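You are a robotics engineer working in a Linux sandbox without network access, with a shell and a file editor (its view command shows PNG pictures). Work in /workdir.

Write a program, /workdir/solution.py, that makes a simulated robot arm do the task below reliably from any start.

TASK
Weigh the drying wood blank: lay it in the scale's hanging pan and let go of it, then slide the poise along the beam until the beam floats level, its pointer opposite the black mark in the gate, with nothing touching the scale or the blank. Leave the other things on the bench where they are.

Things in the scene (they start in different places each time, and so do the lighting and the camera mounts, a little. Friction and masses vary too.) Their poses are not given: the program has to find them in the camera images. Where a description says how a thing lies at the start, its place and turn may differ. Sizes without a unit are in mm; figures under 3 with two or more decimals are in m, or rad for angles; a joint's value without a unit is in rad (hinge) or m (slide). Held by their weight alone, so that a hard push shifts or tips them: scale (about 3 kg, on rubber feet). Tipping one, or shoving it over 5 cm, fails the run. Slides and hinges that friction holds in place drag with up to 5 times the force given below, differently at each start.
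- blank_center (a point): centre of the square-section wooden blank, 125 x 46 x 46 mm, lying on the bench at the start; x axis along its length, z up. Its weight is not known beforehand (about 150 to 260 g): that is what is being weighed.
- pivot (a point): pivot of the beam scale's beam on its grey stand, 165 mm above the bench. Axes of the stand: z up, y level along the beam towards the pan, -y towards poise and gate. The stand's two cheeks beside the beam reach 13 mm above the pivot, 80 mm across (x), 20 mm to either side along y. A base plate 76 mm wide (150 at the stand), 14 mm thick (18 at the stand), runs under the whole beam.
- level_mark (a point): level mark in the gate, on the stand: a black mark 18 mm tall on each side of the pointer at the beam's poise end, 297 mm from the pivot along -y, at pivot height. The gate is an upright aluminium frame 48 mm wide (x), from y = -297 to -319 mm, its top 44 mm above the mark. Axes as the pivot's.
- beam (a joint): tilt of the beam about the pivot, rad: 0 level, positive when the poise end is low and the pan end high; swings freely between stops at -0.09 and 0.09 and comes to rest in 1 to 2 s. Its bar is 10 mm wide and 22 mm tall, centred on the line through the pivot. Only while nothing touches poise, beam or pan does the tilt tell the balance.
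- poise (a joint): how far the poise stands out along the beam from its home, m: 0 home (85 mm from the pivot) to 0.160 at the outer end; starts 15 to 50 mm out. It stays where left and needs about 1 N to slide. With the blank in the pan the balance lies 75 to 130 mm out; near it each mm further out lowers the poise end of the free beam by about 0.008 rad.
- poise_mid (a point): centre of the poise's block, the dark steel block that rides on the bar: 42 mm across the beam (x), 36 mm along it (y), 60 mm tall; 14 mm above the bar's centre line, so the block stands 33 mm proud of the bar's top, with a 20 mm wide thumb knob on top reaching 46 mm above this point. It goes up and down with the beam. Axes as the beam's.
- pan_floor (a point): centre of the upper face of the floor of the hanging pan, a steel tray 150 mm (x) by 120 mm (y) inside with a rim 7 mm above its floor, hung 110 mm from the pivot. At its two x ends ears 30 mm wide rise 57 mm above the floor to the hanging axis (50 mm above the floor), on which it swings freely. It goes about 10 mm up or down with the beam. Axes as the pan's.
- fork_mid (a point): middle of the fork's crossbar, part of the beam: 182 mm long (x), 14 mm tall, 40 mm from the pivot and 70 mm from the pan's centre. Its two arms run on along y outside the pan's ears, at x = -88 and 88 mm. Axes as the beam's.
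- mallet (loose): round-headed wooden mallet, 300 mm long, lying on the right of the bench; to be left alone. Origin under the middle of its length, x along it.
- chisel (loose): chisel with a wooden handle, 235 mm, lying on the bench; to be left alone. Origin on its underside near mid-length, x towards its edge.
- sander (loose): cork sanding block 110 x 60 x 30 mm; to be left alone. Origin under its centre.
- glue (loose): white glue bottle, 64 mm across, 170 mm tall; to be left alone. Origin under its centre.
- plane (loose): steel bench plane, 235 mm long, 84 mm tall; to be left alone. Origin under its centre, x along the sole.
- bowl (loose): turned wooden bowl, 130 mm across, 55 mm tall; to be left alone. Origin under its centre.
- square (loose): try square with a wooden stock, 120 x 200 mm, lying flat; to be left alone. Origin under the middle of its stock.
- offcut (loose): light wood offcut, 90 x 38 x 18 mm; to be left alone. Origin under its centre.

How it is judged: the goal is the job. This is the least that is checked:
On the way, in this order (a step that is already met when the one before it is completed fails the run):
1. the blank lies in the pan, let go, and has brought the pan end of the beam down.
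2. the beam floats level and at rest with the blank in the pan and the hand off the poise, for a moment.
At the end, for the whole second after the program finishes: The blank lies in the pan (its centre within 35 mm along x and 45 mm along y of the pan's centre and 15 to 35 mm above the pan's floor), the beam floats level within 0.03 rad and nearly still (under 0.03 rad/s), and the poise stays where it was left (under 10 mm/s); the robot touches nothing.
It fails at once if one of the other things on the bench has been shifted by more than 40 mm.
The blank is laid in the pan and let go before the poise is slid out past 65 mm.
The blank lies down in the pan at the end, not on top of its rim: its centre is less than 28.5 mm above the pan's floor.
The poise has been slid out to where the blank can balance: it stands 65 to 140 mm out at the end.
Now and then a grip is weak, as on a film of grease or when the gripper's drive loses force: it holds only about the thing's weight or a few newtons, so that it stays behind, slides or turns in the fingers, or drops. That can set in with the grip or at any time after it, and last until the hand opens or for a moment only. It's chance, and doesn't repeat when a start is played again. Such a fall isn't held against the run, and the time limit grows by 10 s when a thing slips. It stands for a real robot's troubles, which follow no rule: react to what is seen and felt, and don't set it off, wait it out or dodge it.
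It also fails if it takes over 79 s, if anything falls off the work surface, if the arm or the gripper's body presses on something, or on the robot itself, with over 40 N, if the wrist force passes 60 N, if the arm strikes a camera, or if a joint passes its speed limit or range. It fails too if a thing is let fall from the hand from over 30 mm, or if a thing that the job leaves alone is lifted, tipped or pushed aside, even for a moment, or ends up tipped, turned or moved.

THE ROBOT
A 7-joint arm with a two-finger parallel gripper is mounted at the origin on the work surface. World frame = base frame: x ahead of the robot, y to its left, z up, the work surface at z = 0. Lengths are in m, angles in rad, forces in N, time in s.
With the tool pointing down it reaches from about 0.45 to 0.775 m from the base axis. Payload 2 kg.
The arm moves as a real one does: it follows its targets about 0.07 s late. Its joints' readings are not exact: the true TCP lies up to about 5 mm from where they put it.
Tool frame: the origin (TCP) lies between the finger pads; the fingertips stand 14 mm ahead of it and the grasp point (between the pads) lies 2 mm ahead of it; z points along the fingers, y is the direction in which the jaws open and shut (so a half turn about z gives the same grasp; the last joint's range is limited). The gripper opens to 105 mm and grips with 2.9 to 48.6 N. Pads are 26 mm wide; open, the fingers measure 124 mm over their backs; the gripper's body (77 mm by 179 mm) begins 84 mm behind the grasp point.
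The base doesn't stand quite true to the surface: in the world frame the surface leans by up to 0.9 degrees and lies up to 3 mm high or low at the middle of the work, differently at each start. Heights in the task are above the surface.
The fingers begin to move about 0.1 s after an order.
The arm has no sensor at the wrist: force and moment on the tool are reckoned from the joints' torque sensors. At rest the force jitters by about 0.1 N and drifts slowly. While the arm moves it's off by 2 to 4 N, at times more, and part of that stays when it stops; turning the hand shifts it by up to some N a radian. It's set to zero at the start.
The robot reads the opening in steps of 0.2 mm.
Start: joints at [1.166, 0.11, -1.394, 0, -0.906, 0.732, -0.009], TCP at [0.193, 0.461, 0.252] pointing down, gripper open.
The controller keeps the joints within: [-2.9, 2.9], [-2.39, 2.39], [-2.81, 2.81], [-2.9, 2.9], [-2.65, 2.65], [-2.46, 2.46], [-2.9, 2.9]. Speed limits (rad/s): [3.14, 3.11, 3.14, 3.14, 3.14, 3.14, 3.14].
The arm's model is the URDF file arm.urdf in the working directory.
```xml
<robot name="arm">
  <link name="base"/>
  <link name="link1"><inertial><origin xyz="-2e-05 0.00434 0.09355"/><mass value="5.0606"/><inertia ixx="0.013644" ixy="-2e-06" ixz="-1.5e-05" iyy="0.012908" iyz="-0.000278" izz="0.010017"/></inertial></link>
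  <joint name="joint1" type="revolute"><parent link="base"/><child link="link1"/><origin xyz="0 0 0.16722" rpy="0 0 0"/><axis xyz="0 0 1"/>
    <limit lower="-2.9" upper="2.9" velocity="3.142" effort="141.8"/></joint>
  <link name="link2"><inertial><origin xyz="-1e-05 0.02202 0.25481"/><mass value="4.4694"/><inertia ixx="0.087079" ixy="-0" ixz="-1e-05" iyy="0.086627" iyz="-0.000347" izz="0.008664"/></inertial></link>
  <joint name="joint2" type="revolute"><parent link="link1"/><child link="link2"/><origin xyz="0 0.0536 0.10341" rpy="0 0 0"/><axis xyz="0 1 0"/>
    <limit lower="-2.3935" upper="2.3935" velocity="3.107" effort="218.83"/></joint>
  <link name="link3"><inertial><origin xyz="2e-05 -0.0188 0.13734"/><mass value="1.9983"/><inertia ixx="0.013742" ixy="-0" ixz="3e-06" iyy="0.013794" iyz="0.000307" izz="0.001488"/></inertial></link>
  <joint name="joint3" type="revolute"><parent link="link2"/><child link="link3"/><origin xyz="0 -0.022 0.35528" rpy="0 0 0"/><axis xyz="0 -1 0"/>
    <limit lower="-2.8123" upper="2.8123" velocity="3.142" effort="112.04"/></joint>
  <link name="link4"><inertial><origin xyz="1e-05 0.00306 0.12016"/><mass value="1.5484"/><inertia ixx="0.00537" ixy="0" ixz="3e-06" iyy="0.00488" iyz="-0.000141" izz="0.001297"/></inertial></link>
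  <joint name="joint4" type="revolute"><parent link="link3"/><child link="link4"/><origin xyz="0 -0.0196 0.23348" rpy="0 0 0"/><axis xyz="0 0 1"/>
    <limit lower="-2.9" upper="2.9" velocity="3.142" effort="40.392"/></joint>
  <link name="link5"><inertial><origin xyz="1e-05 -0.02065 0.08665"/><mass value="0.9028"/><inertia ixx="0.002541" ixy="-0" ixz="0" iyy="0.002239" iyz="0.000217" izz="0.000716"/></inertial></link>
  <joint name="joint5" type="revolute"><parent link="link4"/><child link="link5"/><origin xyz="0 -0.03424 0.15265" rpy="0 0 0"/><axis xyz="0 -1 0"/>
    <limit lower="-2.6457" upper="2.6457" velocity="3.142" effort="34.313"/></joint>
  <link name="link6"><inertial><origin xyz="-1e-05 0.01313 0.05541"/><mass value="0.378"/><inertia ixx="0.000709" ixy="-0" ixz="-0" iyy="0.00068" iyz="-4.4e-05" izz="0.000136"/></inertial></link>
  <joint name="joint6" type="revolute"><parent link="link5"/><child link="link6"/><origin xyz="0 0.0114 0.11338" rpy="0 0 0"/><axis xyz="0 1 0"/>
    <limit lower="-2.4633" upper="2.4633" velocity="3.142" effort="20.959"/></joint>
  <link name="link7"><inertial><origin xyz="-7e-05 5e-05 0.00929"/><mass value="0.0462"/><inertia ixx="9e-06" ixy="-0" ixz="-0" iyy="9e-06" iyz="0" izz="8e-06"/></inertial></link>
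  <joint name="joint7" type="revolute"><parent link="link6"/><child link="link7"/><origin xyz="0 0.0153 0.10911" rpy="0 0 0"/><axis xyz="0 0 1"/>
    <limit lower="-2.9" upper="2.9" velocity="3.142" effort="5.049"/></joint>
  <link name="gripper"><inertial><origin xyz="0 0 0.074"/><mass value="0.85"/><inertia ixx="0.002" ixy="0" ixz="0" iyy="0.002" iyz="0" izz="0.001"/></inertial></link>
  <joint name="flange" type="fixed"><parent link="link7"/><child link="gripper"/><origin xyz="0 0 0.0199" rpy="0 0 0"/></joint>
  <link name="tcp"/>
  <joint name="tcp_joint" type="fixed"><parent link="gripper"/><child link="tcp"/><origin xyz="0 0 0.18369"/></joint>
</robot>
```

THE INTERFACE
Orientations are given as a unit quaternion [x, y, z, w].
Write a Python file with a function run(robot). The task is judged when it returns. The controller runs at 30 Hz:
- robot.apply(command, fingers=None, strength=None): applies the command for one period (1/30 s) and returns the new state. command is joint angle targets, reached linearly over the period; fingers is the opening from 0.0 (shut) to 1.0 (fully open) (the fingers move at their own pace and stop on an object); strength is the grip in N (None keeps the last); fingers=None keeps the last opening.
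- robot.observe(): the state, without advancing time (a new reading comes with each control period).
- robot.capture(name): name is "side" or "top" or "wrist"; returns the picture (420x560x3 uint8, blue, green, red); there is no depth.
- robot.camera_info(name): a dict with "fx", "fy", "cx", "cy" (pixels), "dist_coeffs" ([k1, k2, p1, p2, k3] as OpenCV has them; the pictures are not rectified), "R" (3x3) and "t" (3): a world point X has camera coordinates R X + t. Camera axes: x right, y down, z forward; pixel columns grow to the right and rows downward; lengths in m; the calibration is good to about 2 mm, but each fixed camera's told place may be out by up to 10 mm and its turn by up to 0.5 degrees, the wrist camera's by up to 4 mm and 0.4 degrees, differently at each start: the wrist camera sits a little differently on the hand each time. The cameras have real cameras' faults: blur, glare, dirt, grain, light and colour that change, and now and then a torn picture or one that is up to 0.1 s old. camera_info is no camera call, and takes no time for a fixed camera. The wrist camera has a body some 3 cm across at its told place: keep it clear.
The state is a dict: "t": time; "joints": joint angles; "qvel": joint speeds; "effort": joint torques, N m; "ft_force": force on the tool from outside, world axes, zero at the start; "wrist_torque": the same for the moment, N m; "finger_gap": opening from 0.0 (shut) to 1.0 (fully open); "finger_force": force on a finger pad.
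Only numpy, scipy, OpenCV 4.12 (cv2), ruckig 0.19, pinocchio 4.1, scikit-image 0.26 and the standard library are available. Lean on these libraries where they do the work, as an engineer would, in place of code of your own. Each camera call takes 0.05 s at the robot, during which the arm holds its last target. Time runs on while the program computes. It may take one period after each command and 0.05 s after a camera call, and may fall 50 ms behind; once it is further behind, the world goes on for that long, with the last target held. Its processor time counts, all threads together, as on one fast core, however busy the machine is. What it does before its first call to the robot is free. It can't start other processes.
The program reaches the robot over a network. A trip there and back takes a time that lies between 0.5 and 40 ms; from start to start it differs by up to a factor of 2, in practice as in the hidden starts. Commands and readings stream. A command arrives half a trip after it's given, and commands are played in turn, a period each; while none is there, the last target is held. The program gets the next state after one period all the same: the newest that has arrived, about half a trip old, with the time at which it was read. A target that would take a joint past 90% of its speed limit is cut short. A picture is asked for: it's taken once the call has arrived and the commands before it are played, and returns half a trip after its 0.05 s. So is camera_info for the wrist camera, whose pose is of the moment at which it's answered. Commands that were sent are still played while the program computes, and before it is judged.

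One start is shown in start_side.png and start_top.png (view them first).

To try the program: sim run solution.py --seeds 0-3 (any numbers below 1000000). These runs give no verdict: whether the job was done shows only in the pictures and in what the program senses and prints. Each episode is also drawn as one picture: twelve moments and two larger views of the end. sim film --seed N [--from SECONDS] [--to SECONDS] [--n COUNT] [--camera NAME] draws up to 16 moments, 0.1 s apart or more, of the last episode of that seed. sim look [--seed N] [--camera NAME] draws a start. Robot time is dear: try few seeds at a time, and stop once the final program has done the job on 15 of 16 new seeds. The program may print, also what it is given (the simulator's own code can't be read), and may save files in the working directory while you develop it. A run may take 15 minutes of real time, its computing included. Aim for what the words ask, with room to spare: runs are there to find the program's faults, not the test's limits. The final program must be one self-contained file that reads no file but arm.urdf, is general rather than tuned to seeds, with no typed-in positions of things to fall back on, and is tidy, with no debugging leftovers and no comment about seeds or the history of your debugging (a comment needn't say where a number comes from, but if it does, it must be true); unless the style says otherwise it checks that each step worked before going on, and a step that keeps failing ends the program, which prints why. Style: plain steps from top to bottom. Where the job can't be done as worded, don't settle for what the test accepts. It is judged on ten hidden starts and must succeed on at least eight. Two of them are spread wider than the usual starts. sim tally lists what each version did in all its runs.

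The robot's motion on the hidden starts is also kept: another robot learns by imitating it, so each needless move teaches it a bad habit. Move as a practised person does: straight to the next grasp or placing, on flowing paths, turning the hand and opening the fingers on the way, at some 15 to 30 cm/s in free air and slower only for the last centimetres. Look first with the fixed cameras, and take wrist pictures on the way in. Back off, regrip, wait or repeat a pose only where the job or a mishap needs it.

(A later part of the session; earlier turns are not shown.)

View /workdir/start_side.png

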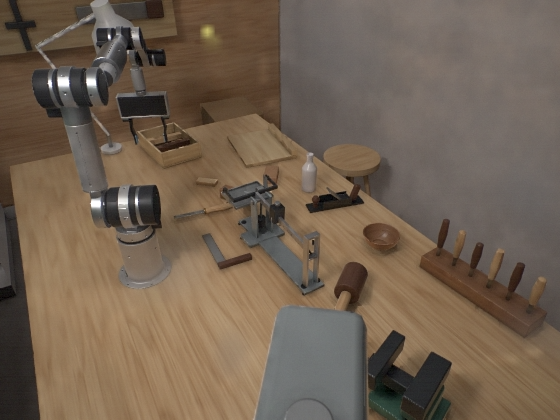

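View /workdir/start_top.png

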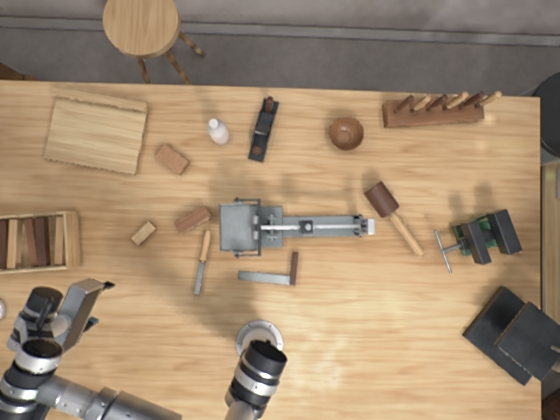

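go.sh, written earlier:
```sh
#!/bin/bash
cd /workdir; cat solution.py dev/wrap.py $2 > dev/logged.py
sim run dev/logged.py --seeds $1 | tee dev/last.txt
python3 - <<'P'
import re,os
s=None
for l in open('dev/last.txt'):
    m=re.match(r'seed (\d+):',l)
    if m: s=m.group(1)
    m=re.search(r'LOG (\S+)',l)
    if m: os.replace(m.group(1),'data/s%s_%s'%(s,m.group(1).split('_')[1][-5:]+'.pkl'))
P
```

```bash
cd /workdir && wc -l solution.py && cat solution.py | sed -n 1,520p
```

```bash
cd /workdir && sed -n '520,1100p' solution.py
```

```bash
cd /workdir && cat dev/t5.py; cat dev/go.sh; cat dev/ends.py; sim tally
```

```text
1045 solution.py
"""Weigh the wood blank: lay it in the pan of the beam scale, then slide the poise until the beam floats level.

The fixed cameras give the layout. The wrist camera refines it on the way in, by fitting box models of the
blank and the scale to the picture's edges, and reads the tilt of the beam. Poses are 4x4 matrices, in metres.
"""
import collections
import functools
import itertools

import cv2
import numpy as np
import pinocchio as pin
import ruckig
from scipy import ndimage
from scipy.interpolate import BSpline
from scipy.spatial.transform import Rotation
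from scipy.special import ndtri
from scipy.stats import qmc

cv2.setNumThreads(1)
inv = np.linalg.inv


class Failure(Exception):
    """A step could not be done."""


# ------------------------------------------------------------------ shapes

def pose(xyz=(0, 0, 0), yaw=0.0, pitch=0.0, roll=0.0):
    T = np.eye(4)
    T[:3, :3] = pin.rpy.rpyToMatrix(float(roll), float(pitch), float(yaw))
    T[:3, 3] = xyz
    return T


def numbers(T):
    """The inverse of frame(): x, y, z, yaw, pitch, roll."""
    return np.r_[T[:3, 3], pin.rpy.matrixToRpy(T[:3, :3])[::-1]]


def frame(p):
    return pose(p[:3], *p[3:6])


def apply(T, points):
    return points @ T[:3, :3].T + T[:3, 3]


def raised(T, height):
    return pose((0, 0, height)) @ T


def at_height(T, z):
    return raised(T, z - T[2, 3])


def turn_between(A, B):
    return np.linalg.norm(pin.log3(A[:3, :3].T @ B[:3, :3]))


def boxes(rows):
    """Boxes from rows (x0, x1, y0, y1, z0, z1) in mm, as an array [box, axis, low/high] in m."""
    return np.sort(np.array([row[:6] for row in rows], float).reshape(-1, 3, 2), axis=2) / 1000


def pair(x0, x1, *rest):
    """A box and its mirror image in x."""
    return [(x0, x1, *rest), (-x0, -x1, *rest)]


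class Part:
    """A rigid part made of boxes. The `sharp` ones show straight edges, rounded with the radius that ends
    their row; the `blunt` ones only take up room. The edges are cut into pieces about `step` long."""

    def __init__(self, sharp, blunt=(), step=0.012):
        self.boxes = boxes([*sharp, *blunt])
        self.points = np.vstack([
            np.stack(np.meshgrid(*[np.linspace(a, b, int((b - a) / 0.012) + 2) for a, b in box]), -1).reshape(-1, 3)
            for box in self.boxes])
        pieces = []
        for (box, row), axis in itertools.product(zip(self.boxes, sharp), range(3)):
            a, b = (axis + 1) % 3, (axis + 2) % 3
            length = box[axis, 1] - box[axis, 0]
            count = int(length / step + 0.3)
            bevel = row[6] / 1000
            for i, j, k in np.ndindex(2, 2, count):
                mid, half, face_a, face_b = piece = np.zeros((4, 3))
                mid[[axis, a, b]] = box[axis, 0] + (k + 0.5) * length / count, box[a, i], box[b, j]
                half[axis] = 0.35 * length / count
                face_a[a], face_b[b] = bevel * (2 * i - 1), bevel * (2 * j - 1)
                pieces.append(piece)
        self.mids, self.halves, self.faces_a, self.faces_b = np.reshape(pieces, (-1, 4, 3)).transpose(1, 0, 2)


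# Sizes that the task does not give were measured in wrist pictures.
STAND = Part([(-37.5, 37.5, -332, -40, 5, 14, 0.5), (-37.5, 37.5, 40, 150, 5, 14, 0.5), (-75, 75, -40, 40, 5, 18, 3.5),
              *pair(26, 34, -20, 20, 18, 178, 1.6), *pair(16, 24, -319, -297, 14, 201, 1.6),
              (-24, 24, -319, -297, 201, 209, 1.6)],
             [(-40, 40, -6, 6, 159, 171), (-20, 20, -20, 20, 18, 70), (-16, 16, -319, -297, 122, 130)])
MARKS = Part(pair(11.8, 15.6, -302, -296.4, 156, 174, 0.3), step=0.004)
BEAM = Part([(-5.2, 5.2, -290, 35, -11.7, 11.7, 0.3), (-91, 91, 35, 44.5, -7, 7, 1.2),
             *pair(85.5, 91, 44.5, 119.5, -6.5, 6.5, 1)], pair(12, 37, 45, 67, -10, 10))
POINTER = Part([(-3.1, 3.1, -314, -290, -0.6, 0.6, 0.3)], step=0.003)
POISE = Part([(-21, 21, -18, 18, -30, 30, 2.8)], [(-10, 10, -10, 10, 30, 46)], step=0.007)
PAN = Part([*pair(75, 78.4, -63.3, 63.3, -3, 7, 0.3), (-75, 75, 60, 63.3, -3, 7, 0.3), (-75, 75, -63.3, -60, -3, 7, 0.3),
            *pair(78.6, 81.6, -15, 15, 7, 57, 0.4)], [(-75, 75, -60, 60, -3, 0)])
BLANK = Part([(-62.5, 62.5, -23, 23, -23, 23, 2.9)], step=0.009)
SANDER = Part([(-55, 55, -30, 30, -15, 15, 3)], step=0.009)
GLUE = Part([], [(-29, 29, -29, 29, -85, 50), (-15, 15, -15, 15, 50, 85)])

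BLANK_WIDTH = 0.046
POISE_LENGTH = 0.036
STOP = 0.09                  # the beam's tilt at either stop
TILT_PER_METRE = 8.0         # how the free beam's tilt follows the poise
BALANCE_RANGE = 0.075, 0.130
TILT, OUT = 6, 7             # a scale is 8 numbers: the frame() of the pivot's foot, the tilt, the poise's place
DOWN = pose(pitch=np.pi)     # the hand pointing down, its camera on the +x side


def poise_pose(scale):
    return frame(scale) @ pose((0, 0, 0.165), roll=scale[TILT]) @ pose((0, -0.085 - scale[OUT], 0.014))


def pan_pose(scale):
    return frame(scale) @ pose((0, 0.110 * np.cos(scale[TILT]), 0.115 + 0.110 * np.sin(scale[TILT])))


def with_beam(scale, tilt, out=None):
    return np.r_[scale[:6], tilt, scale[OUT] if out is None else out]


def scale_parts(scale):
    stand = frame(scale)
    beam = stand @ pose((0, 0, 0.165), roll=scale[TILT])
    return [(STAND, stand), (MARKS, stand), (BEAM, beam), (POINTER, beam),
            (POISE, poise_pose(scale)), (PAN, pan_pose(scale))]


def blank_parts(p):
    return [(BLANK, frame(p))]


def sander_parts(p):
    return [(SANDER, frame(p))]


def gather(parts, name, shift=1):
    """One of the parts' arrays of points (or, with shift=0, of directions) in world axes."""
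    return np.vstack([getattr(part, name) @ T[:3, :3].T + shift * T[:3, 3] for part, T in parts])


def finger_boxes(gap):
    inner = 500 * gap
    return boxes([(-half, half, side * inner, side * (inner + 9.5), z0, z1)
                  for side in (-1, 1) for half, z0, z1 in ((13, -30, 14), (16, -82, -30))])


def hand_boxes(gap):
    """The hand in the tool's frame: four boxes of fingers, then body, camera and wrist."""
    body = -38.5, 38.5, -89.5, 89.5, -184, -82
    camera = -86, -38, -8, 27, -182, -100
    wrist = -50, 50, -50, 50, -340, -184
    return np.vstack([finger_boxes(gap), boxes([body, camera, wrist])])


def clearance(poses, shape, points):
    """The least distance between the points and the boxes of `shape`, moved through the poses."""
    least = 0.05
    low, high = shape[:, :, 0], shape[:, :, 1]
    for T in poses:
        local = (points - T[:3, 3]) @ T[:3, :3]
        local = local[((local > low.min(0) - least) & (local < high.max(0) + least)).all(1), None]
        outside = np.maximum(np.maximum(low - local, local - high), 0)
        least = np.sqrt((outside ** 2).sum(2).min(initial=least ** 2))
        if least == 0:
            break
    return least


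# ------------------------------------------------------------------ vision

Cues = collections.namedtuple("Cues", "steel white brown")


class View:
    """A picture with its calibration. `fingers` are the hand's boxes and pose, for a wrist picture."""

    def __init__(self, picture, info, fingers=None):
        self.K = np.array([[info["fx"], 0, info["cx"]], [0, info["fy"], info["cy"]], [0, 0, 1]])
        self.R, self.t = np.asarray(info["R"]), np.asarray(info["t"])
        self.eye = -self.R.T @ self.t
        self.fingers = fingers
        if np.any(info["dist_coeffs"]):
            picture = cv2.undistort(picture, self.K, np.asarray(info["dist_coeffs"]))
        self.image = cv2.GaussianBlur(np.log(np.float32(picture) + 20), (0, 0), 0.8)

    def project(self, points):
        h = points @ (self.K @ self.R).T + self.K @ self.t
        return h[..., :2] / np.maximum(h[..., 2:], 1e-3)

    def shows(self, u, v):
        """Whether pixels show the scene; the gripper's body fills the lower middle of a wrist picture."""
        inside = (u > 3) & (u < 556) & (v > 3) & (v < 416)
        if self.fingers:
            inside &= (v < 365) & ((v < 168) | (u < 222) | (u > 447))
        return inside

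    def hidden(self, points, parts):
        """Which points lie behind the fingers or one of the parts."""
        result = np.zeros(len(points), bool)
        for shape, T in [(part.boxes, T) for part, T in parts] + ([self.fingers] if self.fingers else []):
            eye = apply(inv(T), self.eye)
            slope = 1 / (apply(inv(T), points) - eye + 1e-12)
            near, far = 0.0, 1.0
            for axis in range(3):
                a, b = (np.outer(shape[:, axis, k] - eye[axis], slope[:, axis]) for k in (0, 1))
                near, far = np.maximum(near, np.minimum(a, b)), np.minimum(far, np.maximum(a, b))
            result |= (near < far).any(axis=0)
        return result

    def without(self, cue, solids):
        """The cue picture with the solids (boxes, pose) blanked out."""
        cue = cue.copy()
        for shape, T in solids:
            for box in shape:
                outline = cv2.convexHull(np.int32(self.project(apply(T, corners(box))).round()))
                cv2.fillConvexPoly(cue, outline, 0)
                cv2.polylines(cue, [outline], True, 0, 3)
        return cue

    @functools.cached_property
    def cues(self):
        """Pictures that are high on steel, on white things, and on wood that is redder and darker than the bench.
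        Glare washes colours out, so they are reckoned in proportion to the bench's colour nearby."""
        blue, green, red = cv2.split(cv2.GaussianBlur(self.image, (0, 0), 1.5 if self.fingers else 0.7))
        seen = np.float32(self.shows(*np.ogrid[:560, :420]).T)
        if self.fingers:
            seen = self.without(seen, [self.fingers])
        warmth = red - blue
        coarse, rank, window = ((20, 15), 75, 15) if self.fingers else ((56, 42), 65, 9)
        bench = ndimage.percentile_filter(cv2.resize(warmth, coarse, interpolation=cv2.INTER_AREA), rank, window)
        bench = np.maximum(cv2.resize(cv2.blur(bench, (3, 3)), (560, 420)), 0.05)
        grey = np.clip(2 * (1 - warmth / bench), 0, 1) * seen
        wood = (grey < 0.8) * seen
        span = (201, 201) if self.fingers else (61, 61)
        share = cv2.blur(wood, span) + 1e-3
        gain = np.clip(0.35 / bench, 1, 4)
        redder, brighter = (gain * (c - cv2.blur(c * wood, span) / share)
                            for c in (red - green - 0.45 * (green - blue), green))
        greyer = np.tanh((cv2.GaussianBlur(warmth, (0, 0), 5) - warmth) / 0.06)
        brown = np.clip(redder, -0.03, 0.25) + 0.08 * np.clip(-brighter, -0.1, 0.4)
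        return Cues(steel=greyer * seen, white=grey * np.clip(1.8 + 4 * brighter, 0, 1), brown=brown * wood)


def corners(box):
    return np.array(list(itertools.product(*box)))


def sweep(view, cue, shape, yaws, region, cell):
    """Scores [yaw, x, y] for the boxes of `shape` standing in the region: cue inside their outline less cue around it."""
    x0, x1, y0, y1 = region
    total = 0
    for box in shape:
        z = box[2].mean()
        sight = np.array([(x0 + x1) / 2, (y0 + y1) / 2, z]) - view.eye
        turned = np.array([apply(pose(yaw=yaw), corners(box)) for yaw in yaws])
        outlines = (turned[..., :2] - (turned[..., 2:] - z) * sight[:2] / sight[2])[..., ::-1] / cell
        low = np.floor(outlines.min(axis=(0, 1)) - 0.025 / cell).astype(int)
        span = np.ceil(outlines.max(axis=(0, 1)) + 0.025 / cell).astype(int) - low
        origin = view.R @ (x0 + low[1] * cell, y0 + low[0] * cell, z) + view.t
        size = span + (int((y1 - y0) / cell), int((x1 - x0) / cell))
        flat = cv2.warpPerspective(cue, view.K @ np.c_[view.R[:, 1] * cell, view.R[:, 0] * cell, origin],
                                   size.tolist(), flags=cv2.INTER_LINEAR | cv2.WARP_INVERSE_MAP)
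        layers = []
        for outline in outlines:
            mask = np.zeros(span[::-1], np.float32)
            cv2.fillConvexPoly(mask, cv2.convexHull(np.int32((outline - low) * 16)), 1, cv2.LINE_8, 4)
            kernel = mask - cv2.GaussianBlur(mask, (0, 0), 0.014 / cell)
            layers.append(cv2.matchTemplate(flat, 2 * kernel / np.abs(kernel).sum(), cv2.TM_CCORR))
        total = total + np.array(layers) / len(shape)
    return total


def search(cues, shape, z, yaws, region, cell, count=1, apart=0.07):
    """The best places (x, y, z, yaw, 0, 0) for a shape and their scores, from (view, cue) pairs.
    The first view fixes the place; the others, whose calibrations differ a little from it, only vote."""
    shape = shape + np.array([0, 0, z])[:, None]
    scores = sweep(*cues[0], shape, yaws, region, cell)
    for view, cue in cues[1:]:
        slack = np.ones((int(0.025 / cell) | 1,) * 2, np.uint8)
        scores += [0.7 * cv2.dilate(layer, slack) for layer in sweep(view, cue, shape, yaws, region, cell)]
    best, turn, found = scores.max(axis=0), scores.argmax(axis=0), []
    for _ in range(count):
        _, score, _, (col, row) = cv2.minMaxLoc(best)
        found.append((np.array([region[0] + row * cell, region[2] + col * cell, z, yaws[turn[row, col]], 0, 0]), score))
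        cv2.circle(best, (col, row), int(apart / cell), -1, -1)
    return found


def measure_edges(view, model, p, spread, others):
    """For each visible piece of the model's edges: the picture's edges near it (pixels along its normal),
    their strengths, and how far the piece moves along that normal per `spread` of each parameter."""
    parts = model(p)
    mids = gather(parts, "mids")
    halves, face_a, face_b = (gather(parts, name, 0) for name in ("halves", "faces_a", "faces_b"))
    uv = view.project(mids)
    along = view.project(mids + halves) - uv
    size = np.linalg.norm(along, axis=1)
    keep = np.flatnonzero(view.shows(*uv.T) & (size > 0.6))
    keep = keep[~view.hidden(mids[keep] + 0.3 * (face_a + face_b)[keep], parts + others)]
    if len(keep) < 8:
        return None
    mids, face_a, face_b, along = mids[keep], face_a[keep], face_b[keep], along[keep]
    normal = along[:, ::-1] * (1, -1) / size[keep, None]
    moved = [view.project(gather(model(p + 0.01 * step), "mids")[keep]) - uv[keep] for step in np.diag(spread)]
    J = (np.array(moved) * normal).sum(axis=2).T / 0.01

    # Edges are rounded: an outline lies where the line of sight grazes, a crease vaguely in the middle.
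    a, b = (((view.eye - mids) * face).sum(axis=1, keepdims=True) for face in (face_a, face_b))
    outline = a * b < 0
    a, b = np.where(outline, np.abs(a), 1), np.where(outline, np.abs(b), 1)
    uv = view.project(mids - face_a - face_b + (b * face_a + a * face_b) / np.hypot(a, b))

    reach = int(np.clip(2.5 * np.percentile(np.linalg.norm(J, axis=1), 80), 4, 45))
    line = uv[:, None] + np.arange(-reach - 2, reach + 3)[:, None] * normal[:, None]
    profile = sum(cv2.remap(view.image, np.float32(line + k * along[:, None]), None, cv2.INTER_LINEAR,
                            borderMode=cv2.BORDER_REPLICATE) for k in (-1, -0.5, 0, 0.5, 1)) / 5
    slope = profile[:, 2:] - profile[:, :-2]
    shade = slope.mean(axis=2, keepdims=True)
    edge = np.sqrt(shade[..., 0] ** 2 + 3 * ((slope - shade) ** 2).sum(axis=2))
    left, mid, right = edge[:, :-2], edge[:, 1:-1], edge[:, 2:]
    peak = (mid > left) & (mid >= right) & view.shows(line[:, 2:-2, 0], line[:, 2:-2, 1])
    offset = peak * (np.arange(-reach, reach + 1) + 0.5 * (right - left) / np.maximum(2 * mid - left - right, 1e-6))
    noise = 0.03 + 2 * np.percentile(edge, 25)
    strength = peak * mid ** 2 / (mid ** 2 + noise ** 2) * np.where(outline, 1, 0.5)
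    best = np.argsort(-strength, axis=1)[:, :3 + reach // 6]
    return [np.float32(x) for x in (np.take_along_axis(offset, best, 1), np.take_along_axis(strength, best, 1), J)]


GUESSES = np.vstack([np.zeros(8), ndtri(qmc.Sobol(8, seed=1).random(512))])


def fit(view, model, p0, spread, others=(), rounds=2):
    """Fit a model's edges to the picture, starting from p0 +- spread; `others` may stand in front of it.
    Returns the parameters and how well the picture bears the edges out, from 0 to 1."""
    p0, spread = np.array(p0, float), np.array(spread, float)
    p, support, n = p0, 0.0, len(p0)
    for width, tries, kept in [(1.0, 513, 12)] + [(0.25, 64, 4)] * (rounds - 1):
        found = measure_edges(view, model, p, spread * width, list(others))
        if found is None:
            return p0, 0.0
        offset, strength, J = found
        prior = (p0 - p) / spread / width

        def match(steps, blur):
            miss = offset - np.float32(steps @ J.T)[..., None]
            return strength * np.exp(np.maximum(-0.5 / blur ** 2 * miss ** 2, -20))

        def ranked(steps, blur):
            worth = match(steps, blur).max(axis=2).sum(axis=1) - 0.5 * width ** 2 * ((steps - prior) ** 2).sum(axis=1)
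            return steps[np.argsort(-worth)]

        widest = float(np.clip(0.25 * np.percentile(np.linalg.norm(J, axis=1), 80), 1.0, 5.0))
        steps = ranked(GUESSES[:tries, :n], widest)[:kept]
        for blur in np.geomspace(widest, 0.8, 10).tolist():
            weight = match(steps, blur)
            weight /= weight.sum(axis=2, keepdims=True) + 0.3
            stiffness = 5 * (width * blur) ** 2
            H = J.T @ (weight.sum(axis=2)[..., None] * J) + stiffness * np.eye(n)
            steps = np.linalg.solve(H, ((weight * offset).sum(axis=2) @ J + stiffness * prior)[..., None])[..., 0]
        step = ranked(steps, 1.0)[:1]
        p = p + step[0] * spread * width
        support = float(match(step, 1.0).max(axis=2).mean())
    return p, support


# ------------------------------------------------------------------ motion

PERIOD = 1 / 30
FULL_GAP = 0.105
JOINT_RANGE = np.array([2.9, 2.39, 2.81, 2.9, 2.65, 2.46, 2.9]) - 0.08
JOINT_SPEED = 2.4
METRES_PER_RADIAN = 0.15     # how a turn of the hand counts towards a path's length
MODEL = pin.buildModelFromUrdf("arm.urdf")
DATA = MODEL.createData()
TCP = MODEL.getFrameId("tcp")


def forward(q):
    pin.framesForwardKinematics(MODEL, DATA, np.asarray(q))
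    return DATA.oMf[TCP].homogeneous


def track(q, poses):
    """The joint angles that follow the poses from q, or None if the arm cannot."""
    path = []
    for goal in poses:
        for _ in range(20):
            T = forward(q)
            error = np.r_[goal[:3, 3] - T[:3, 3], pin.log3(goal[:3, :3] @ T[:3, :3].T)]
            if np.abs(error).max() < 2e-5:
                break
            J = pin.computeFrameJacobian(MODEL, DATA, q, TCP, pin.LOCAL_WORLD_ALIGNED)
            step = J.T @ np.linalg.solve(J @ J.T + 1e-4 * np.eye(6), error)
            q = q + step * min(1, 0.3 / np.abs(step).max())
        else:
            return None
        if (np.abs(q) > JOINT_RANGE).any():
            return None
        path.append(q)
    return np.array(path)


class Route:
    """A smooth path from the first pose to the last that rounds off the corners at the poses between."""

    def __init__(self, *poses):
        self.base = Rotation.from_matrix(poses[0][:3, :3])
        turns = [np.zeros(3)] + [pin.log3(poses[0][:3, :3].T @ T[:3, :3]) for T in poses[1:]]
        degree = min(3, len(poses) - 1)
        knots = np.r_[[0] * degree, np.linspace(0, 1, len(poses) - degree + 1), [1] * degree]
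        self.spline = BSpline(knots, np.c_[[T[:3, 3] for T in poses], turns], degree)
        self.u = np.linspace(0, 1, 400)
        steps = np.diff(self.spline(self.u), axis=0) * np.repeat([1, METRES_PER_RADIAN], 3)
        self.s = np.r_[0, np.cumsum(np.linalg.norm(steps, axis=1) + 1e-9)]
        self.length = self.s[-1]

    def at(self, distances):
        values = self.spline(np.interp(distances, self.s, self.u))
        poses = np.tile(np.eye(4), (len(values), 1, 1))
        poses[:, :3, :3] = (self.base * Rotation.from_rotvec(values[:, 3:])).as_matrix()
        poses[:, :3, 3] = values[:, :3]
        return poses

    def every(self, step):
        return self.at(np.linspace(0, self.length, int(self.length / step) + 2))


def pace(start, end, speed, from_speed=0.0, to_speed=0.0):
    """Jerk-limited distances along a path, one per period. With end=None: the quickest gentle stop."""
    wish, result = ruckig.InputParameter(1), ruckig.Trajectory(1)
    wish.current_position, wish.current_velocity, wish.target_velocity = [start], [from_speed], [to_speed]
    wish.max_velocity, wish.max_acceleration, wish.max_jerk = [speed], [0.8], [4.0]
    if end is None:
        wish.control_interface = ruckig.ControlInterface.Velocity
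        wish.max_acceleration, wish.max_jerk = [2.0], [25.0]
    else:
        wish.target_position = [end]
    ruckig.Ruckig(1).calculate(wish, result)
    count = max(1, round(result.duration / PERIOD))
    return [result.at_time(t)[0][0] for t in np.linspace(0, result.duration, count + 1)[1:]]


class Arm:
    """The robot, moved along routes of its tool."""

    def __init__(self, robot):
        self.robot = robot
        self.state = robot.observe()
        self.q = np.array(self.state["joints"])
        self.home = self.tool

    @property
    def tool(self):
        return forward(self.q)

    @property
    def gap(self):
        return self.state["finger_gap"] * FULL_GAP

    @property
    def lag(self):
        return (self.tool - forward(self.state["joints"]))[:3, 3]

    def hold(self, periods):
        for _ in range(periods):
            self.state = self.robot.apply(self.q)

    def reaches(self, *poses):
        return track(self.q, Route(self.tool, *poses).every(0.025)) is not None

    def move(self, *poses, speed=0.28, creep=0.0, gap=None, least_gap=-1.0, push=18.0):
        """Move through the poses, the last `creep` metres slowly, setting the fingers to `gap` on the way.
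        Stops and returns False if the force jumps by more than `push` or the fingers shut past `least_gap`."""
        route = Route(self.tool, *poses)
        if 0 < creep < route.length - 0.02:
            slow_from = route.length - creep
            distances = np.r_[0, pace(0, slow_from, speed, 0, 0.05), pace(slow_from, route.length, 0.05, 0.05)]
        else:
            distances = np.r_[0, pace(0, route.length, speed)]
        path = track(self.q, route.at(distances))
        rush = 0 if path is None else np.abs(np.diff(path, axis=0)).max() / PERIOD / JOINT_SPEED
        if rush > 1:
            count = len(distances)
            distances = np.interp(np.linspace(0, count - 1, int(count * rush) + 1), np.arange(count), distances)
            path = track(self.q, route.at(distances))
        if path is None:
            raise Failure("the arm cannot reach %s" % poses[-1][:3, 3].round(3))
        forces = [self.state["ft_force"]] * 10
        for k in range(1, len(path)):
            self.q = path[k]
            self.state = self.robot.apply(self.q, fingers=None if gap is None else gap / FULL_GAP)
            forces.append(self.state["ft_force"])
            if self.gap < least_gap or np.linalg.norm(forces[-1] - np.mean(forces[-11:-4], axis=0)) > push:
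                braking = pace(distances[k], None, speed, (distances[k] - distances[k - 1]) / PERIOD)
                for q in track(self.q, route.at(braking)):
                    self.q = q
                    self.hold(1)
                return False
        return True

    def arrive(self, within):
        """Wait until the joints, which lag and stick, have brought the tool to its target."""
        for _ in range(20):
            self.hold(1)
            if np.linalg.norm(self.lag) < within:
                return

    def close(self, strength):
```

```text
    def close(self, strength):
        """Shut the fingers until they stop; returns the gap."""
        gaps = []
        while len(gaps) < 6 or (np.ptp(gaps[-3:]) > 0.0005 and len(gaps) < 45):
            self.state = self.robot.apply(self.q, fingers=0.0, strength=strength)
            gaps.append(self.gap)
        return self.gap

    def open(self, gap):
        for _ in range(45):
            self.state = self.robot.apply(self.q, fingers=gap / FULL_GAP)
            if self.gap > gap - 0.002:
                return
        raise Failure("the fingers do not open")

    def look(self, settle=4):
        """A wrist picture, taken once the arm has caught up with its target."""
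        self.hold(settle)
        picture, info = self.robot.capture("wrist"), self.robot.camera_info("wrist")
        return View(picture, info, (finger_boxes(self.gap), forward(self.state["joints"])))

    def look_fixed(self, name, frames=1):
        pictures = [self.robot.capture(name) for _ in range(frames)]
        return View(np.mean(pictures, axis=0, dtype=np.float32), self.robot.camera_info(name))


# ------------------------------------------------------------------ finding things

HALF_TURN = np.arange(0, np.pi, np.pi / 24)
SCALE_ROUGH = 0.009, 0.009, 0.004, 0.02, 0.008, 0.008      # spreads of the stand's pose: from the top camera,
SCALE_CLOSE = 0.004, 0.004, 0.003, 0.01, 0.007, 0.007      # and from the wrist camera


def around(p, radius):
    return p[0] - radius, p[0] + radius, p[1] - radius, p[1] + radius


def find_scale(top):
    """The empty scale, from the top camera: grey outlines suggest places, and its edges decide between them."""
    outline = boxes([(-78, 78, 47, 173, 128, 132), (-38, 38, -330, 0, 10, 14)])
    yaws, within_reach = np.arange(-0.7, 0.71, 0.05), (0.3, 0.8, -0.35, 0.3)
    found = search([(top, top.cues.steel)], outline, 0.0, yaws, within_reach, 0.006, count=3, apart=0.02)
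    fits = [fit(top, scale_parts, np.r_[place, STOP, 0.032], (0.006, 0.008, 0.001, 0.03, 0.002, 0.002, 0.001, 0.012))
            for place, _ in found]
    scale, support = max(fits, key=lambda result: result[1])
    if support < 0.2:
        raise Failure("the scale is not to be seen")
    return scale


def likely_blanks(views, region):
    """Up to three places within the arm's reach where the blank may lie, the likeliest first."""
    cues = [(view, view.cues.brown) for view in views]
    found = search(cues, BLANK.boxes, 0.023, HALF_TURN, region, 0.005, 6)
    found = [(place, score) for place, score in found if 0.36 < np.hypot(*place[:2]) < 0.82][:3]

    def worth(candidate):
        place, score = candidate
        as_blank, as_sander = (search(cues[:1], part.boxes, z, HALF_TURN, around(place, 0.015), 0.003)[0][1]
                               for part, z in ((BLANK, 0.023), (SANDER, 0.015)))
        return score * (0.65 if as_blank < 0.88 * as_sander else 1.0)

    return [place for place, _ in sorted(found, key=worth, reverse=True)]


class Scene:
    """What is known of the things on the bench: the scale, and the two things that may stand in the hand's way."""

    def __init__(self, top, side):
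        self.scale = find_scale(top)
        pan_side = 0.25, 0.8, self.scale[1], self.scale[1] + 0.7
        self.blank_places = likely_blanks([top, side], pan_side)
        if not self.blank_places:
            raise Failure("the blank is not to be seen")
        known = [(part.boxes, T) for part, T in scale_parts(self.scale) + blank_parts(self.blank_places[0])]
        near = around(self.blank_places[0], 0.25)
        white = [(view, view.without(view.cues.white, known)) for view in (top, side)]
        (glue, glue_score), = search(white, GLUE.boxes[:1], 0.085, [0.0], near, 0.005)
        brown = [(top, top.without(top.cues.brown, known))]
        (sander, sander_score), = search(brown, SANDER.boxes, 0.015, HALF_TURN, near, 0.005)
        self.clutter = {part: place for part, place, seen in
                        ((GLUE, glue, glue_score > 0.42), (SANDER, sander, sander_score > 0.012)) if seen}
        self.in_wrist_frame = False

    def correct(self, guess, seen):
        """Take out the top camera's error, the first time the wrist camera sees a thing that it guessed."""
        offset = seen[:3] - guess[:3]
        if not self.in_wrist_frame and np.linalg.norm(offset) < 0.03:
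            for thing in (self.scale, *self.clutter.values()):
                thing[:3] += offset
        self.in_wrist_frame = True

    def obstacles(self, blank):
        """Points that fill the things the hand could meet. Clutter seen where the blank lies was seen wrongly."""
        clutter = [(part, frame(place)) for part, place in self.clutter.items()
                   if clearance([frame(blank)], 0.7 * BLANK.boxes, apply(frame(place), part.points)) > 0]
        return gather(scale_parts(self.scale) + clutter, "points")


def blank_on_bench(view, scene, guess, radius):
    """The blank's pose within `radius` of the guess, or None if nothing lies there or the sander does."""
    cues, region = [(view, view.cues.brown)], around(guess, radius)
    (place, score), = search(cues, BLANK.boxes, guess[2], HALF_TURN, region, 0.003)
    (rival, rival_score), = search(cues, SANDER.boxes, guess[2] - 0.008, HALF_TURN, around(place, 0.03), 0.003)
    if max(score, rival_score) < 0.02:
        return None
    if rival_score > 1.15 * score:
        scene.clutter[SANDER] = rival
        return None
    blank, support = fit(view, blank_parts, place, (0.004, 0.004, 0.004, 0.05, 0.008, 0.008), scale_parts(scene.scale), 3)
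    return blank if support > 0.15 else None


def blank_on_pan(view, scale):
    """The blank's pose on the loaded pan, or None if it is not to be seen there."""
    middle = numbers(pan_pose(scale) @ pose((0, 0, 0.023)))
    cues = [(view, view.cues.brown)]
    (place, score), = search(cues, BLANK.boxes, middle[2], middle[3] + HALF_TURN, around(middle, 0.06), 0.003)
    fits = [fit(view, blank_parts, start, spread, scale_parts(scale), 3) for start, spread in
            ((middle, (0.004, 0.004, 0.003, 0.03, 0.02, 0.03)), (place, (0.006, 0.006, 0.005, 0.07, 0.05, 0.1)))]
    blank, support = fits[0] if fits[0][1] > fits[1][1] - 0.08 else fits[1]
    return blank if support > 0.25 and score > 0.008 else None


def lies_well(blank, scale):
    """Whether the blank lies on the pan's floor, all of it inside the rim."""
    extent = np.abs(apply(inv(pan_pose(scale)) @ frame(blank), corners(BLANK.boxes[0]))).max(axis=0)
    return (extent < (0.076, 0.062, 0.056)).all()


def outline_contrast(view, blank):
    """How much redder the picture is just inside the outline of a blank at this pose than just outside it."""
    inside = np.zeros(view.image.shape[:2], np.uint8)
    outline = cv2.convexHull(np.int32(view.project(apply(blank, corners(0.985 * BLANK.boxes[0]))).round()))
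    cv2.fillConvexPoly(inside, outline, 1)
    band = np.ones((9, 9), np.uint8)
    seen = view.without(np.uint8(view.shows(*np.ogrid[:560, :420]).T), [view.fingers])
    inner, outer = seen & (inside - cv2.erode(inside, band)), seen & (cv2.dilate(inside, band) - inside)
    redness = view.image[..., 2] - view.image[..., 1]
    return redness[inner > 0].mean() - redness[outer > 0].mean() if min(inner.sum(), outer.sum()) > 200 else 0.0


def slip_in_hand(view, grip):
    """How the blank sits in the fingers, against how it was grasped. A weak grip lets it sink, and if it is
    held off centre its heavy end may swing down; either is believed only if it fits the outline far better."""
    def held(slip):
        return [(BLANK, view.fingers[1] @ inv(grip) @ frame(slip))]

    starts = [((0, 0, -0.009, 0, 0, 0), (0.005, 0.002, 0.006, 0.01, 0.005, 0.02))]
    if abs(grip[0, 3]) > 0.005:
        starts += [(numbers(grip @ pose(pitch=-np.sign(grip[0, 3]) * turn) @ inv(grip)),
                    (0.003, 0.002, 0.003, 0.01, 0.08, 0.02)) for turn in (0.15, 0.35, 0.55)]
    slip, support = fit(view, held, np.zeros(6), (0.004, 0.002, 0.003, 0.01, 0.005, 0.02), rounds=3)
    if support < 0.25:
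        slip = np.zeros(6)
    to_beat = 1.4 * outline_contrast(view, held(slip)[0][1]) + 0.02
    for start, spread in starts:
        other, support = fit(view, held, start, spread, rounds=3)
        contrast = outline_contrast(view, held(other)[0][1])
        if support > 0.25 and contrast > to_beat:
            slip, to_beat = other, contrast
    return slip


def with_poise_seen(view, scale, spread):
    """The scale with the poise's place fitted by itself: beside the stand's many edges its few would not count."""
    def poise(p):
        return [(POISE, poise_pose(with_beam(scale, scale[TILT], p[0])))]

    rest = [(part, T) for part, T in scale_parts(scale) if part is not POISE]
    fits = [fit(view, poise, [scale[OUT] + k * spread], [0.3 * spread], rest) for k in (-1, -0.5, 0, 0.5, 1)]
    (out,), _ = max(fits, key=lambda result: result[1])
    return with_beam(scale, scale[TILT], out)


def see_tilt(view, scale):
    """The beam's tilt against the stand: mostly from the pointer between the marks, and from the bar."""
    spread = 0.003, 0.003, 0.003, 0.006, 0.008, 0.008, 0.07, 0.002
    return fit(view, scale_parts, with_beam(scale, 0), spread, rounds=3)[0][TILT]


# ------------------------------------------------------------------ planning the grasp

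# Ways to hold the blank: (cost, offset along it, height above its centre, the hand's pitch, its roll).
GRIPS = sorted(
    ((abs(pitch) + 2 * abs(roll) + 10 * abs(along) + 40 * abs(height - 0.017), along, height, pitch, roll)
     for along in (0, -0.012, 0.012, -0.024, 0.024) for height in (0.017, 0.022)
     for pitch in np.arange(-5, 6) * 0.17 for roll in (0, -0.12, 0.12, -0.24, 0.24, -0.36, 0.36)))
WANTED_ROOM = 0.012
Grasp = collections.namedtuple("Grasp", "blank grip gap swerve")


def loaded_points(scale):
    return gather(scale_parts(with_beam(scale, -STOP)), "points")


def resting_place(scale):
    """Where the blank is let go: in the middle of the pan, which it has pressed almost down to its stop."""
    return pan_pose(with_beam(scale, -STOP)) @ pose((0, 0, 0.023 + 0.006))


def over_pan(scale, grip):
    return raised(resting_place(scale), 0.095) @ grip


def way_in(start, grasp):
    back = [grasp @ pose((0, 0, -d)) for d in (0.14, 0.08, 0.04)]
    back[0] = at_height(back[0], max(back[0][2, 3], min(start[2, 3], 0.2)))
    return [*back, grasp]


def way_to_pan(grasp, scale, grip, swerve):
    """Up, away from the pan by `swerve` where it overhangs, and over it."""
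    end = over_pan(scale, grip)
    away = grasp[:2, 3] - end[:2, 3]
    aside = pose((*(swerve * away / max(np.linalg.norm(away), 1e-3)), 0)) @ grasp
    top = max(end[2, 3], grasp[2, 3] + 0.08)
    return [raised(grasp, 0.035), raised(aside, 0.07), at_height(aside, top), at_height(end, top + 0.01), end]


def plan_grasp(arm, scene, blank):
    """The plainest grasp that keeps the hand clear of the scale and the clutter, both at the blank and in the pan.
    Returns the blank's frame, the tool's pose in it, the fingers' opening and the swerve on the way up; or None."""
    points, bench = scene.obstacles(blank), scene.scale[2]
    loaded = loaded_points(scene.scale)
    rest = resting_place(scene.scale)
    ends = [frame(blank), frame(blank) @ pose(yaw=np.pi)]
    turning = np.array([0.2 * (turn_between(arm.tool, B @ DOWN) + turn_between(B, rest)) for B in ends])
    options = sorted(((grip[0] + turning[k], k, *grip[1:]) for grip in GRIPS for k in (0, 1)))
    best, best_cost = None, np.inf
    for cost, k, along, height, pitch, roll in options:
        if cost >= best_cost:
            break
        grip = pose((along, 0, height - 0.015 * abs(roll))) @ DOWN @ pose(pitch=pitch) @ pose(roll=roll)
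        grasp, gap = ends[k] @ grip, BLANK_WIDTH + 0.016 + 0.025 * abs(roll)
        least = max(0.003, WANTED_ROOM - (best_cost - cost) / 100)
        room = clearance([grasp], hand_boxes(gap), points)
        if room < least or apply(grasp, corners(hand_boxes(gap)[4]))[:, 2].min() < bench + 0.04:
            continue
        room = min(room, clearance([rest @ grip], hand_boxes(gap)[4:], loaded))
        route = Route(arm.tool, *way_in(arm.tool, grasp)).every(0.025)
        room = min(room, clearance(route[::-1][:8], hand_boxes(gap), points))
        path = track(arm.q, route) if room >= least else None
        if path is None:
            continue
        for swerve in (0, 0.04, 0.08):
            carry = Route(grasp, *way_to_pan(grasp, scene.scale, grip, swerve)).every(0.025)
            left = min(room, clearance(carry, hand_boxes(gap), points),
                       0.002 + clearance(carry[2:] @ inv(grip), BLANK.boxes, points))
            total = cost + 3 * swerve + 100 * max(0, WANTED_ROOM - left)
            if left >= least and total < best_cost and track(path[-1], [*carry, rest @ grip]) is not None:
                best, best_cost = Grasp(ends[k], grip, gap, swerve), total
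            if left >= min(room, WANTED_ROOM):
                break
    return best


# ------------------------------------------------------------------ loading the pan

LOOK_HEIGHT = 0.25
EMPTY_GAP = BLANK_WIDTH - 0.008      # fingers closer than this hold no blank


def go_look_at(arm, place, yaws, gap):
    """Bring the wrist camera over a place on the bench, with the first of the yaws that the arm can reach."""
    climb = [at_height(arm.tool, LOOK_HEIGHT + 0.03)] if arm.tool[2, 3] < LOOK_HEIGHT - 0.02 else []
    for yaw in (*yaws, np.arctan2(place[1], place[0])):
        goal = pose((*place[:2], LOOK_HEIGHT), yaw) @ pose((-0.064, 0, 0)) @ DOWN
        if arm.reaches(*climb, goal):
            if not arm.move(*climb, goal, gap=gap):
                raise Failure("the hand met something in free air")
            break
    return arm.look()


def view_of_blank(arm, scene, blank, view):
    """The view if it shows most of the blank; else a new one, with the hand turned as the grasp will need it."""
    if view is not None and view.shows(*view.project(apply(frame(blank), BLANK.mids)).T).mean() > 0.65:
        return view
    plan = plan_grasp(arm, scene, blank)
    return go_look_at(arm, blank, [numbers(plan.blank)[3]] if plan else [], plan.gap if plan else 0.062)


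def find_blank(arm, scene, places, view=None):
    """Look at the likely places in turn until the wrist camera sees the blank."""
    for guess in places:
        view = view_of_blank(arm, scene, guess, view)
        blank = blank_on_bench(view, scene, guess, 0.04)
        if blank is None:
            view = arm.look(0)
            blank = blank_on_bench(view, scene, guess, 0.07)
        if blank is not None:
            better = view_of_blank(arm, scene, blank, view)
            if better is not view:
                view, blank = better, blank_on_bench(better, scene, blank, 0.04)
        if blank is not None:
            scene.correct(guess, blank)
            if np.linalg.norm(blank[:2] - pan_pose(scene.scale)[:2, 3]) < 0.2:
                scale, support = fit(view, scale_parts, scene.scale, (*SCALE_ROUGH, 0.001, 0.001), blank_parts(blank))
                if support > 0.35:
                    scene.scale = scale
            return blank
    return None


def find_dropped_blank(arm, scene):
    """Look for the blank on the bench under the hand; failing that, take the arm out of the top camera's way."""
    below = arm.tool[:3, 3]
    view = go_look_at(arm, below, [numbers(arm.tool @ DOWN)[3]], 0.062)
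    places = likely_blanks([view, arm.look_fixed("side"), arm.look_fixed("top")], around(below, 0.2))
    blank = find_blank(arm, scene, places[:2], view)
    if blank is None:
        arm.move(raised(arm.tool, 0.03), arm.home)
        places = likely_blanks([arm.look_fixed("top", 3), arm.look_fixed("side")], around(below, 0.4))
        blank = find_blank(arm, scene, places)
    return blank


def pick_up(arm, scene, blank):
    """Grasp the blank and bring it over the pan. Returns the tool's pose in the blank's frame, or None if that failed."""
    plan = plan_grasp(arm, scene, blank)
    if plan is None:
        raise Failure("there is no room to take hold of the blank")
    grasp, grip = plan.blank @ plan.grip, plan.grip
    back_out = pose((0, 0, -0.09))
    if not arm.move(*way_in(arm.tool, grasp), creep=0.008, gap=plan.gap):
        print("The hand met something on its way to the blank.")
        arm.move(arm.tool @ back_out, push=np.inf)
        return None
    arm.arrive(0.002)
    width = arm.close(strength=40)
    if width > EMPTY_GAP and arm.state["finger_force"] < 15:
        print("The grip feels weak: taking hold again.")
        arm.open(plan.gap)
        width = arm.close(strength=40)
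    if not BLANK_WIDTH - 0.004 < width < BLANK_WIDTH + 0.012:
        print("The fingers missed the blank.")
        arm.open(plan.gap)
        arm.move(arm.tool @ back_out, push=np.inf)
        return None
    if not arm.move(*way_to_pan(grasp, scene.scale, grip, plan.swerve), least_gap=EMPTY_GAP):
        if arm.gap > EMPTY_GAP:
            raise Failure("the hand met something while it carried the blank")
        print("The blank slipped from the fingers.")
        return None
    if arm.gap < BLANK_WIDTH + 0.0015:
        # The pads lie flat on the blank's sides, so it is square to the fingers even if they came in rolled.
        x, _, z, _, pitch, _ = numbers(inv(grip @ DOWN))
        grip = inv(pose((x, 0, z), pitch=pitch)) @ DOWN
    return grip


def aim_at_pan(arm, scene, grip):
    """Measure the pan and the blank in the hand from one picture.
    Returns the tool's pose at which to let go, or None if the blank is no longer held."""
    for settle, width in ((4, 1), (3, 1), (3, 2)):
        view = arm.look(settle)
        slip = slip_in_hand(view, grip)
        held = [(BLANK, view.fingers[1] @ inv(grip) @ frame(slip))]
        scale, support = fit(view, scale_parts, scene.scale, (*np.multiply(width, SCALE_ROUGH), 0.001, 0.001), held, 3)
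        if arm.gap < EMPTY_GAP:
            return None
        if support > 0.28:
            break
    else:
        raise Failure("the wrist camera does not make out the pan")
    scene.scale = scale
    goal = resting_place(scale) @ inv(frame(slip)) @ grip
    if arm.reaches(goal) and clearance([goal], hand_boxes(arm.gap)[4:], loaded_points(scale)) > 0.003:
        return goal
    # The hand cannot lean as far as the blank has turned: set its low end down, and it sinks flat from there.
    return resting_place(scale) @ pose(-slip[:3]) @ pose((0, 0, 0.06 * abs(np.sin(slip[4])))) @ grip


def lay_in_pan(arm, scene, grip):
    """Lower the blank into the pan and let go, but only once the pan carries it."""
    for _ in range(3):
        goal = aim_at_pan(arm, scene, grip)
        if goal is not None:
            arm.move(raised(goal, 0.07), raised(goal, 0.04), goal, creep=0.016, least_gap=EMPTY_GAP, push=9)
        if goal is None or arm.gap < EMPTY_GAP:
            print("The blank slipped from the fingers.")
            return
        if arm.tool[2, 3] - goal[2, 3] < 0.018:
            arm.hold(1)
            arm.open(max(arm.gap, BLANK_WIDTH) + 0.010)
            return
        print("The blank met something above the pan.")
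        arm.move(over_pan(scene.scale, grip), least_gap=EMPTY_GAP, push=np.inf)
    raise Failure("the blank does not go down into the pan")


def look_into_pan(arm, scene):
    """Go towards the poise, to where the camera sees both it and the pan.
    Returns the blank's pose if it is on the pan and has brought the beam down."""
    goal = frame(scene.scale) @ pose((-0.045, -0.02, 0.285)) @ DOWN
    arm.move(raised(arm.tool, 0.05), at_height(arm.tool, max(goal[2, 3], arm.tool[2, 3])), goal, push=np.inf)
    for settle in (4, 6, 6):
        view = arm.look(settle)
        spread, expected = (*SCALE_CLOSE, 0.002, 0.004), [(BLANK, resting_place(scene.scale))]
        loaded, support = fit(view, scale_parts, with_beam(scene.scale, -STOP), spread, expected, 3)
        _, empty_support = fit(view, scale_parts, with_beam(loaded, STOP), spread, expected)
        blank = blank_on_pan(view, loaded) if support > max(empty_support, 0.25) else None
        if blank is not None:
            scene.scale = with_poise_seen(view, loaded, 0.02)
            return blank
    return None


def load_pan(arm, scene):
    """Get the blank to lie in the pan, with the pan end of the beam down."""
    blank = find_blank(arm, scene, scene.blank_places)
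    for _ in range(4):
        if blank is None:
            raise Failure("the blank is not to be found")
        grip = pick_up(arm, scene, blank)
        scene.scale = with_beam(scene.scale, STOP)
        if grip is not None:
            lay_in_pan(arm, scene, grip)
        offset = arm.tool[:3, 3] - resting_place(scene.scale)[:3, 3]
        blank = look_into_pan(arm, scene) if np.hypot(*offset[:2]) < 0.13 and offset[2] > 0.005 else None
        if blank is None:
            blank = find_dropped_blank(arm, scene)
        elif lies_well(blank, scene.scale):
            return
    raise Failure("the blank does not come to lie in the pan")


# ------------------------------------------------------------------ balancing the beam

POISE_GAP = POISE_LENGTH + 0.022
SEARCH_TILT = -0.05      # let go at this tilt, the beam can swing up to its stop without reaching the fingertips
CLOSE_BIAS = 0.006       # from astride the poise the tilt reads this much high, as measured with the beam on its stops


def pinch_pose(scale):
    """The hand astride the poise, its fingertips 16 mm down the block's two ends."""
    return pose(apply(poise_pose(scale), np.array([0, 0, 0.028])), *scale[3:6]) @ DOWN


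def straddle_poise(arm, scale):
    """Bring the open fingers to either end of the poise. Returns whether they got there freely."""
    pinch = pinch_pose(scale)
    offset = arm.tool[:3, 3] - pinch[:3, 3]
    if np.hypot(*offset[:2]) > 0.015:
        return arm.move(at_height(pinch, arm.tool[2, 3]), raised(pinch, 0.04), pinch, creep=0.005, gap=POISE_GAP, push=9)
    return np.linalg.norm(offset) < 0.003 or arm.move(pinch, gap=POISE_GAP, push=9)


def find_poise_again(arm, scale):
    """Back off to where the camera sees the poise, and return the scale as it is now."""
    arm.open(POISE_GAP)
    along = apply(inv(frame(scale)), arm.tool[:3, 3])[1]
    scale = with_beam(scale, scale[TILT], -along - 0.085)
    goal = frame(scale) @ pose((-0.05, along, 0.285)) @ DOWN
    arm.move(at_height(arm.tool, goal[2, 3]), goal, push=np.inf)
    view = arm.look(20)
    scale, support = fit(view, scale_parts, with_beam(scale, 0), (*SCALE_CLOSE, 0.07, 0.012), rounds=3)
    if support < 0.2:
        raise Failure("the wrist camera does not make out the scale")
    return with_poise_seen(view, with_beam(scale, np.clip(scale[TILT], -STOP, STOP)), 0.025)


def slide_poise(arm, scale, tilt, out):
    """Pinch the poise, bring it to `out` with the beam at `tilt`, and let go.
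    Returns the scale as it is left, or None if the fingers did not get the poise."""
    if not straddle_poise(arm, scale):
        return None
    arm.arrive(0.0025)
    width = arm.close(strength=11)
    if not 0.017 < width < POISE_LENGTH + 0.01:
        return None
    goal = with_beam(scale, tilt, out)
    off_stop = [pinch_pose(with_beam(scale, tilt))] if abs(scale[TILT]) > 0.07 else []
    if not arm.move(*off_stop, pinch_pose(goal), speed=0.15, least_gap=0.017, push=20):
        return None
    arm.arrive(0.0012)
    # The poise falls short by what the arm lags, and by half of what it has forced weak fingers apart.
    goal[OUT] += arm.lag @ frame(scale)[:3, 1] - np.sign(out - scale[OUT]) * max(arm.gap - POISE_LENGTH - 0.001, 0) / 2
    arm.open(max(POISE_GAP, arm.gap + 0.012))
    return goal


def read_tilt(arm, scale, count, bias=0.0):
    """The free beam's tilt, once `count` readings in a row agree."""
    readings = []
    while len(readings) < count or (np.ptp(readings[-count:]) > 0.006 and len(readings) < 12):
        readings.append(see_tilt(arm.look(2), scale))
    return np.clip(np.median(readings[-3:]) - bias, -STOP, STOP)


def balance(arm, scale):
    """Slide the poise until the free beam floats level, and take the hand away.
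    A beam on its stop halves the range that is left; a floating beam tells how far to go."""
    low, high = BALANCE_RANGE
    tilt, out = SEARCH_TILT, (low + high) / 2
    for _ in range(9):
        left = slide_poise(arm, scale, tilt, out)
        if left is None:
            print("The fingers did not get the poise.")
            scale = find_poise_again(arm, scale)
            continue
        scale = with_beam(left, read_tilt(arm, left, 4, CLOSE_BIAS))
        if abs(scale[TILT]) < 0.013:
            arm.move(raised(arm.tool, 0.05), push=np.inf)
            scale = with_beam(scale, read_tilt(arm, scale, 3))
            if abs(scale[TILT]) < 0.02:
                return scale
        tilt, out = 0.0, scale[OUT] - scale[TILT] / TILT_PER_METRE
        if abs(scale[TILT]) > STOP - 0.012:
            low, high = (out, high) if scale[TILT] < 0 else (low, out)
            tilt, out = SEARCH_TILT, (low + high) / 2 if high > low else out
        if not 0.06 < out < 0.145:
            raise Failure("the beam does not balance anywhere that the blank could")
    raise Failure("the beam does not come to float level")


def run(robot):
    arm = Arm(robot)
    try:
        scene = Scene(arm.look_fixed("top", 3), arm.look_fixed("side", 2))
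        load_pan(arm, scene)
        scale = balance(arm, scene.scale)
        print("The beam floats at %.3f rad with the poise %.0f mm out." % (scale[TILT], 1000 * scale[OUT]))
    except Failure as why:
        print("Stopped: %s." % why)
```

```text
import sys,time; sys.path.insert(0,'dev')
from show import *
np.set_printoptions(precision=0,suppress=True,linewidth=200)
for f in sorted(glob.glob('data/s*_*.pkl')):
    sh=shots(pickle.load(open(f,'rb'))); o=[o for o in sh if any(e[1]=='held' for e in o['fits'])][-1]
    e=[e for e in o['fits'] if e[1]=='held'][0]; v=o['view']
    grip=S.inv(e[5][0][1]@S.inv(S.frame(e[4][0])))@e[7][1]
    t=time.process_time(); r=S.slip_in_hand(v,grip); t=time.process_time()-t
    base=v.fingers[1]@S.inv(grip)@S.frame(r)
    line='%-20s %s c=%.2f %.2fs'%(f[5:],r[[0,2,4]]*1000,S.outline_contrast(v,base),t)
    tests=[('sink8',S.pose((0,0,-.008))),('sink14',S.pose((0,0,-.014)))]
    if abs(grip[0,3])>.005: tests+=[('turn%.1f'%a,grip@S.pose(pitch=-np.sign(grip[0,3])*a)@S.inv(grip)) for a in(.2,.5)]
    for n,T in tests:
        g=T@grip; r=S.slip_in_hand(v,g); line+=' | %s err %s'%(n,S.numbers(S.inv(base)@v.fingers[1]@S.inv(g)@S.frame(r))[[0,2,4]]*1000)
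    print(line)
#!/bin/bash
cd /workdir; cat solution.py dev/wrap.py $2 > dev/logged.py
sim run dev/logged.py --seeds $1 | tee dev/last.txt
python3 - <<'P'
import re,os
s=None
for l in open('dev/last.txt'):
    m=re.match(r'seed (\d+):',l)
    if m: s=m.group(1)
    m=re.search(r'LOG (\S+)',l)
    if m: os.replace(m.group(1),'data/s%s_%s'%(s,m.group(1).split('_')[1][-5:]+'.pkl'))
P
import sys,glob,os,subprocess,cv2,numpy as np
ims=[]
for s in range(int(sys.argv[1]),int(sys.argv[2])+1):
    f=cv2.imread(max(glob.glob('pics/film_*_%d.png'%s),key=os.path.getmtime))
    p=subprocess.run(['sim','look','--seed',str(s),'--camera','top'],capture_output=True,text=True).stdout.split()[-1]
    st=cv2.resize(cv2.imread(p),(600,450)); w=f[675:,:600]; t=f[675:,600:]
    c=lambda x:cv2.resize(x[105:335,110:470],(376,240),interpolation=cv2.INTER_CUBIC)
    im=np.hstack([c(st),c(t),cv2.resize(w[170:300,480-70:600],(220,240),interpolation=cv2.INTER_CUBIC)]); cv2.putText(im,str(s),(3,230),0,.6,(255,0,0),2); ims.append(im)
cv2.imwrite('pics/a.png',np.vstack([np.hstack(ims[i:i+2]) for i in range(0,len(ims),2)]))
version 1, dev/probe0.py: 2 runs, on seeds 0-1; peak wrist force 0 N, highest fall 0 mm, largest shift of a thing to be left alone 0 mm
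version 2, dev/probe1.py: 1 runs, on seeds 1; peak wrist force 2 N, highest fall 0 mm, largest shift of a thing to be left alone 0 mm
version 3, dev/logged.py: 1 runs, on seeds 4; peak wrist force 6 N, highest fall 0 mm, largest shift of a thing to be left alone 0 mm
version 4, dev/logged.py: 4 runs, on seeds 1,11,50,106; peak wrist force 10 N, highest fall 0 mm, largest shift of a thing to be left alone 0 mm
version 5, dev/logged.py: 4 runs, on seeds 11,23,37,65; peak wrist force 7 N, highest fall 0 mm, largest shift of a thing to be left alone 0 mm
version 6, dev/logged.py: 4 runs, on seeds 200-203; peak wrist force 8 N, highest fall 1 mm, largest shift of a thing to be left alone 0 mm
version 7, dev/logged.py: 1 runs, on seeds 202; peak wrist force 4 N, highest fall 133 mm, largest shift of a thing to be left alone 6 mm
version 8, dev/logged.py: 1 runs, on seeds 201; peak wrist force 15 N, highest fall 25 mm, largest shift of a thing to be left alone 0 mm
version 9, dev/logged.py: 1 runs, on seeds 78; peak wrist force 9 N, highest fall 1 mm, largest shift of a thing to be left alone 0 mm
version 10, solution.py: 8 runs, on seeds 5000-5007; peak wrist force 13 N, highest fall 10 mm, largest shift of a thing to be left alone 0 mm
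The program as it stands hasn't run.
```

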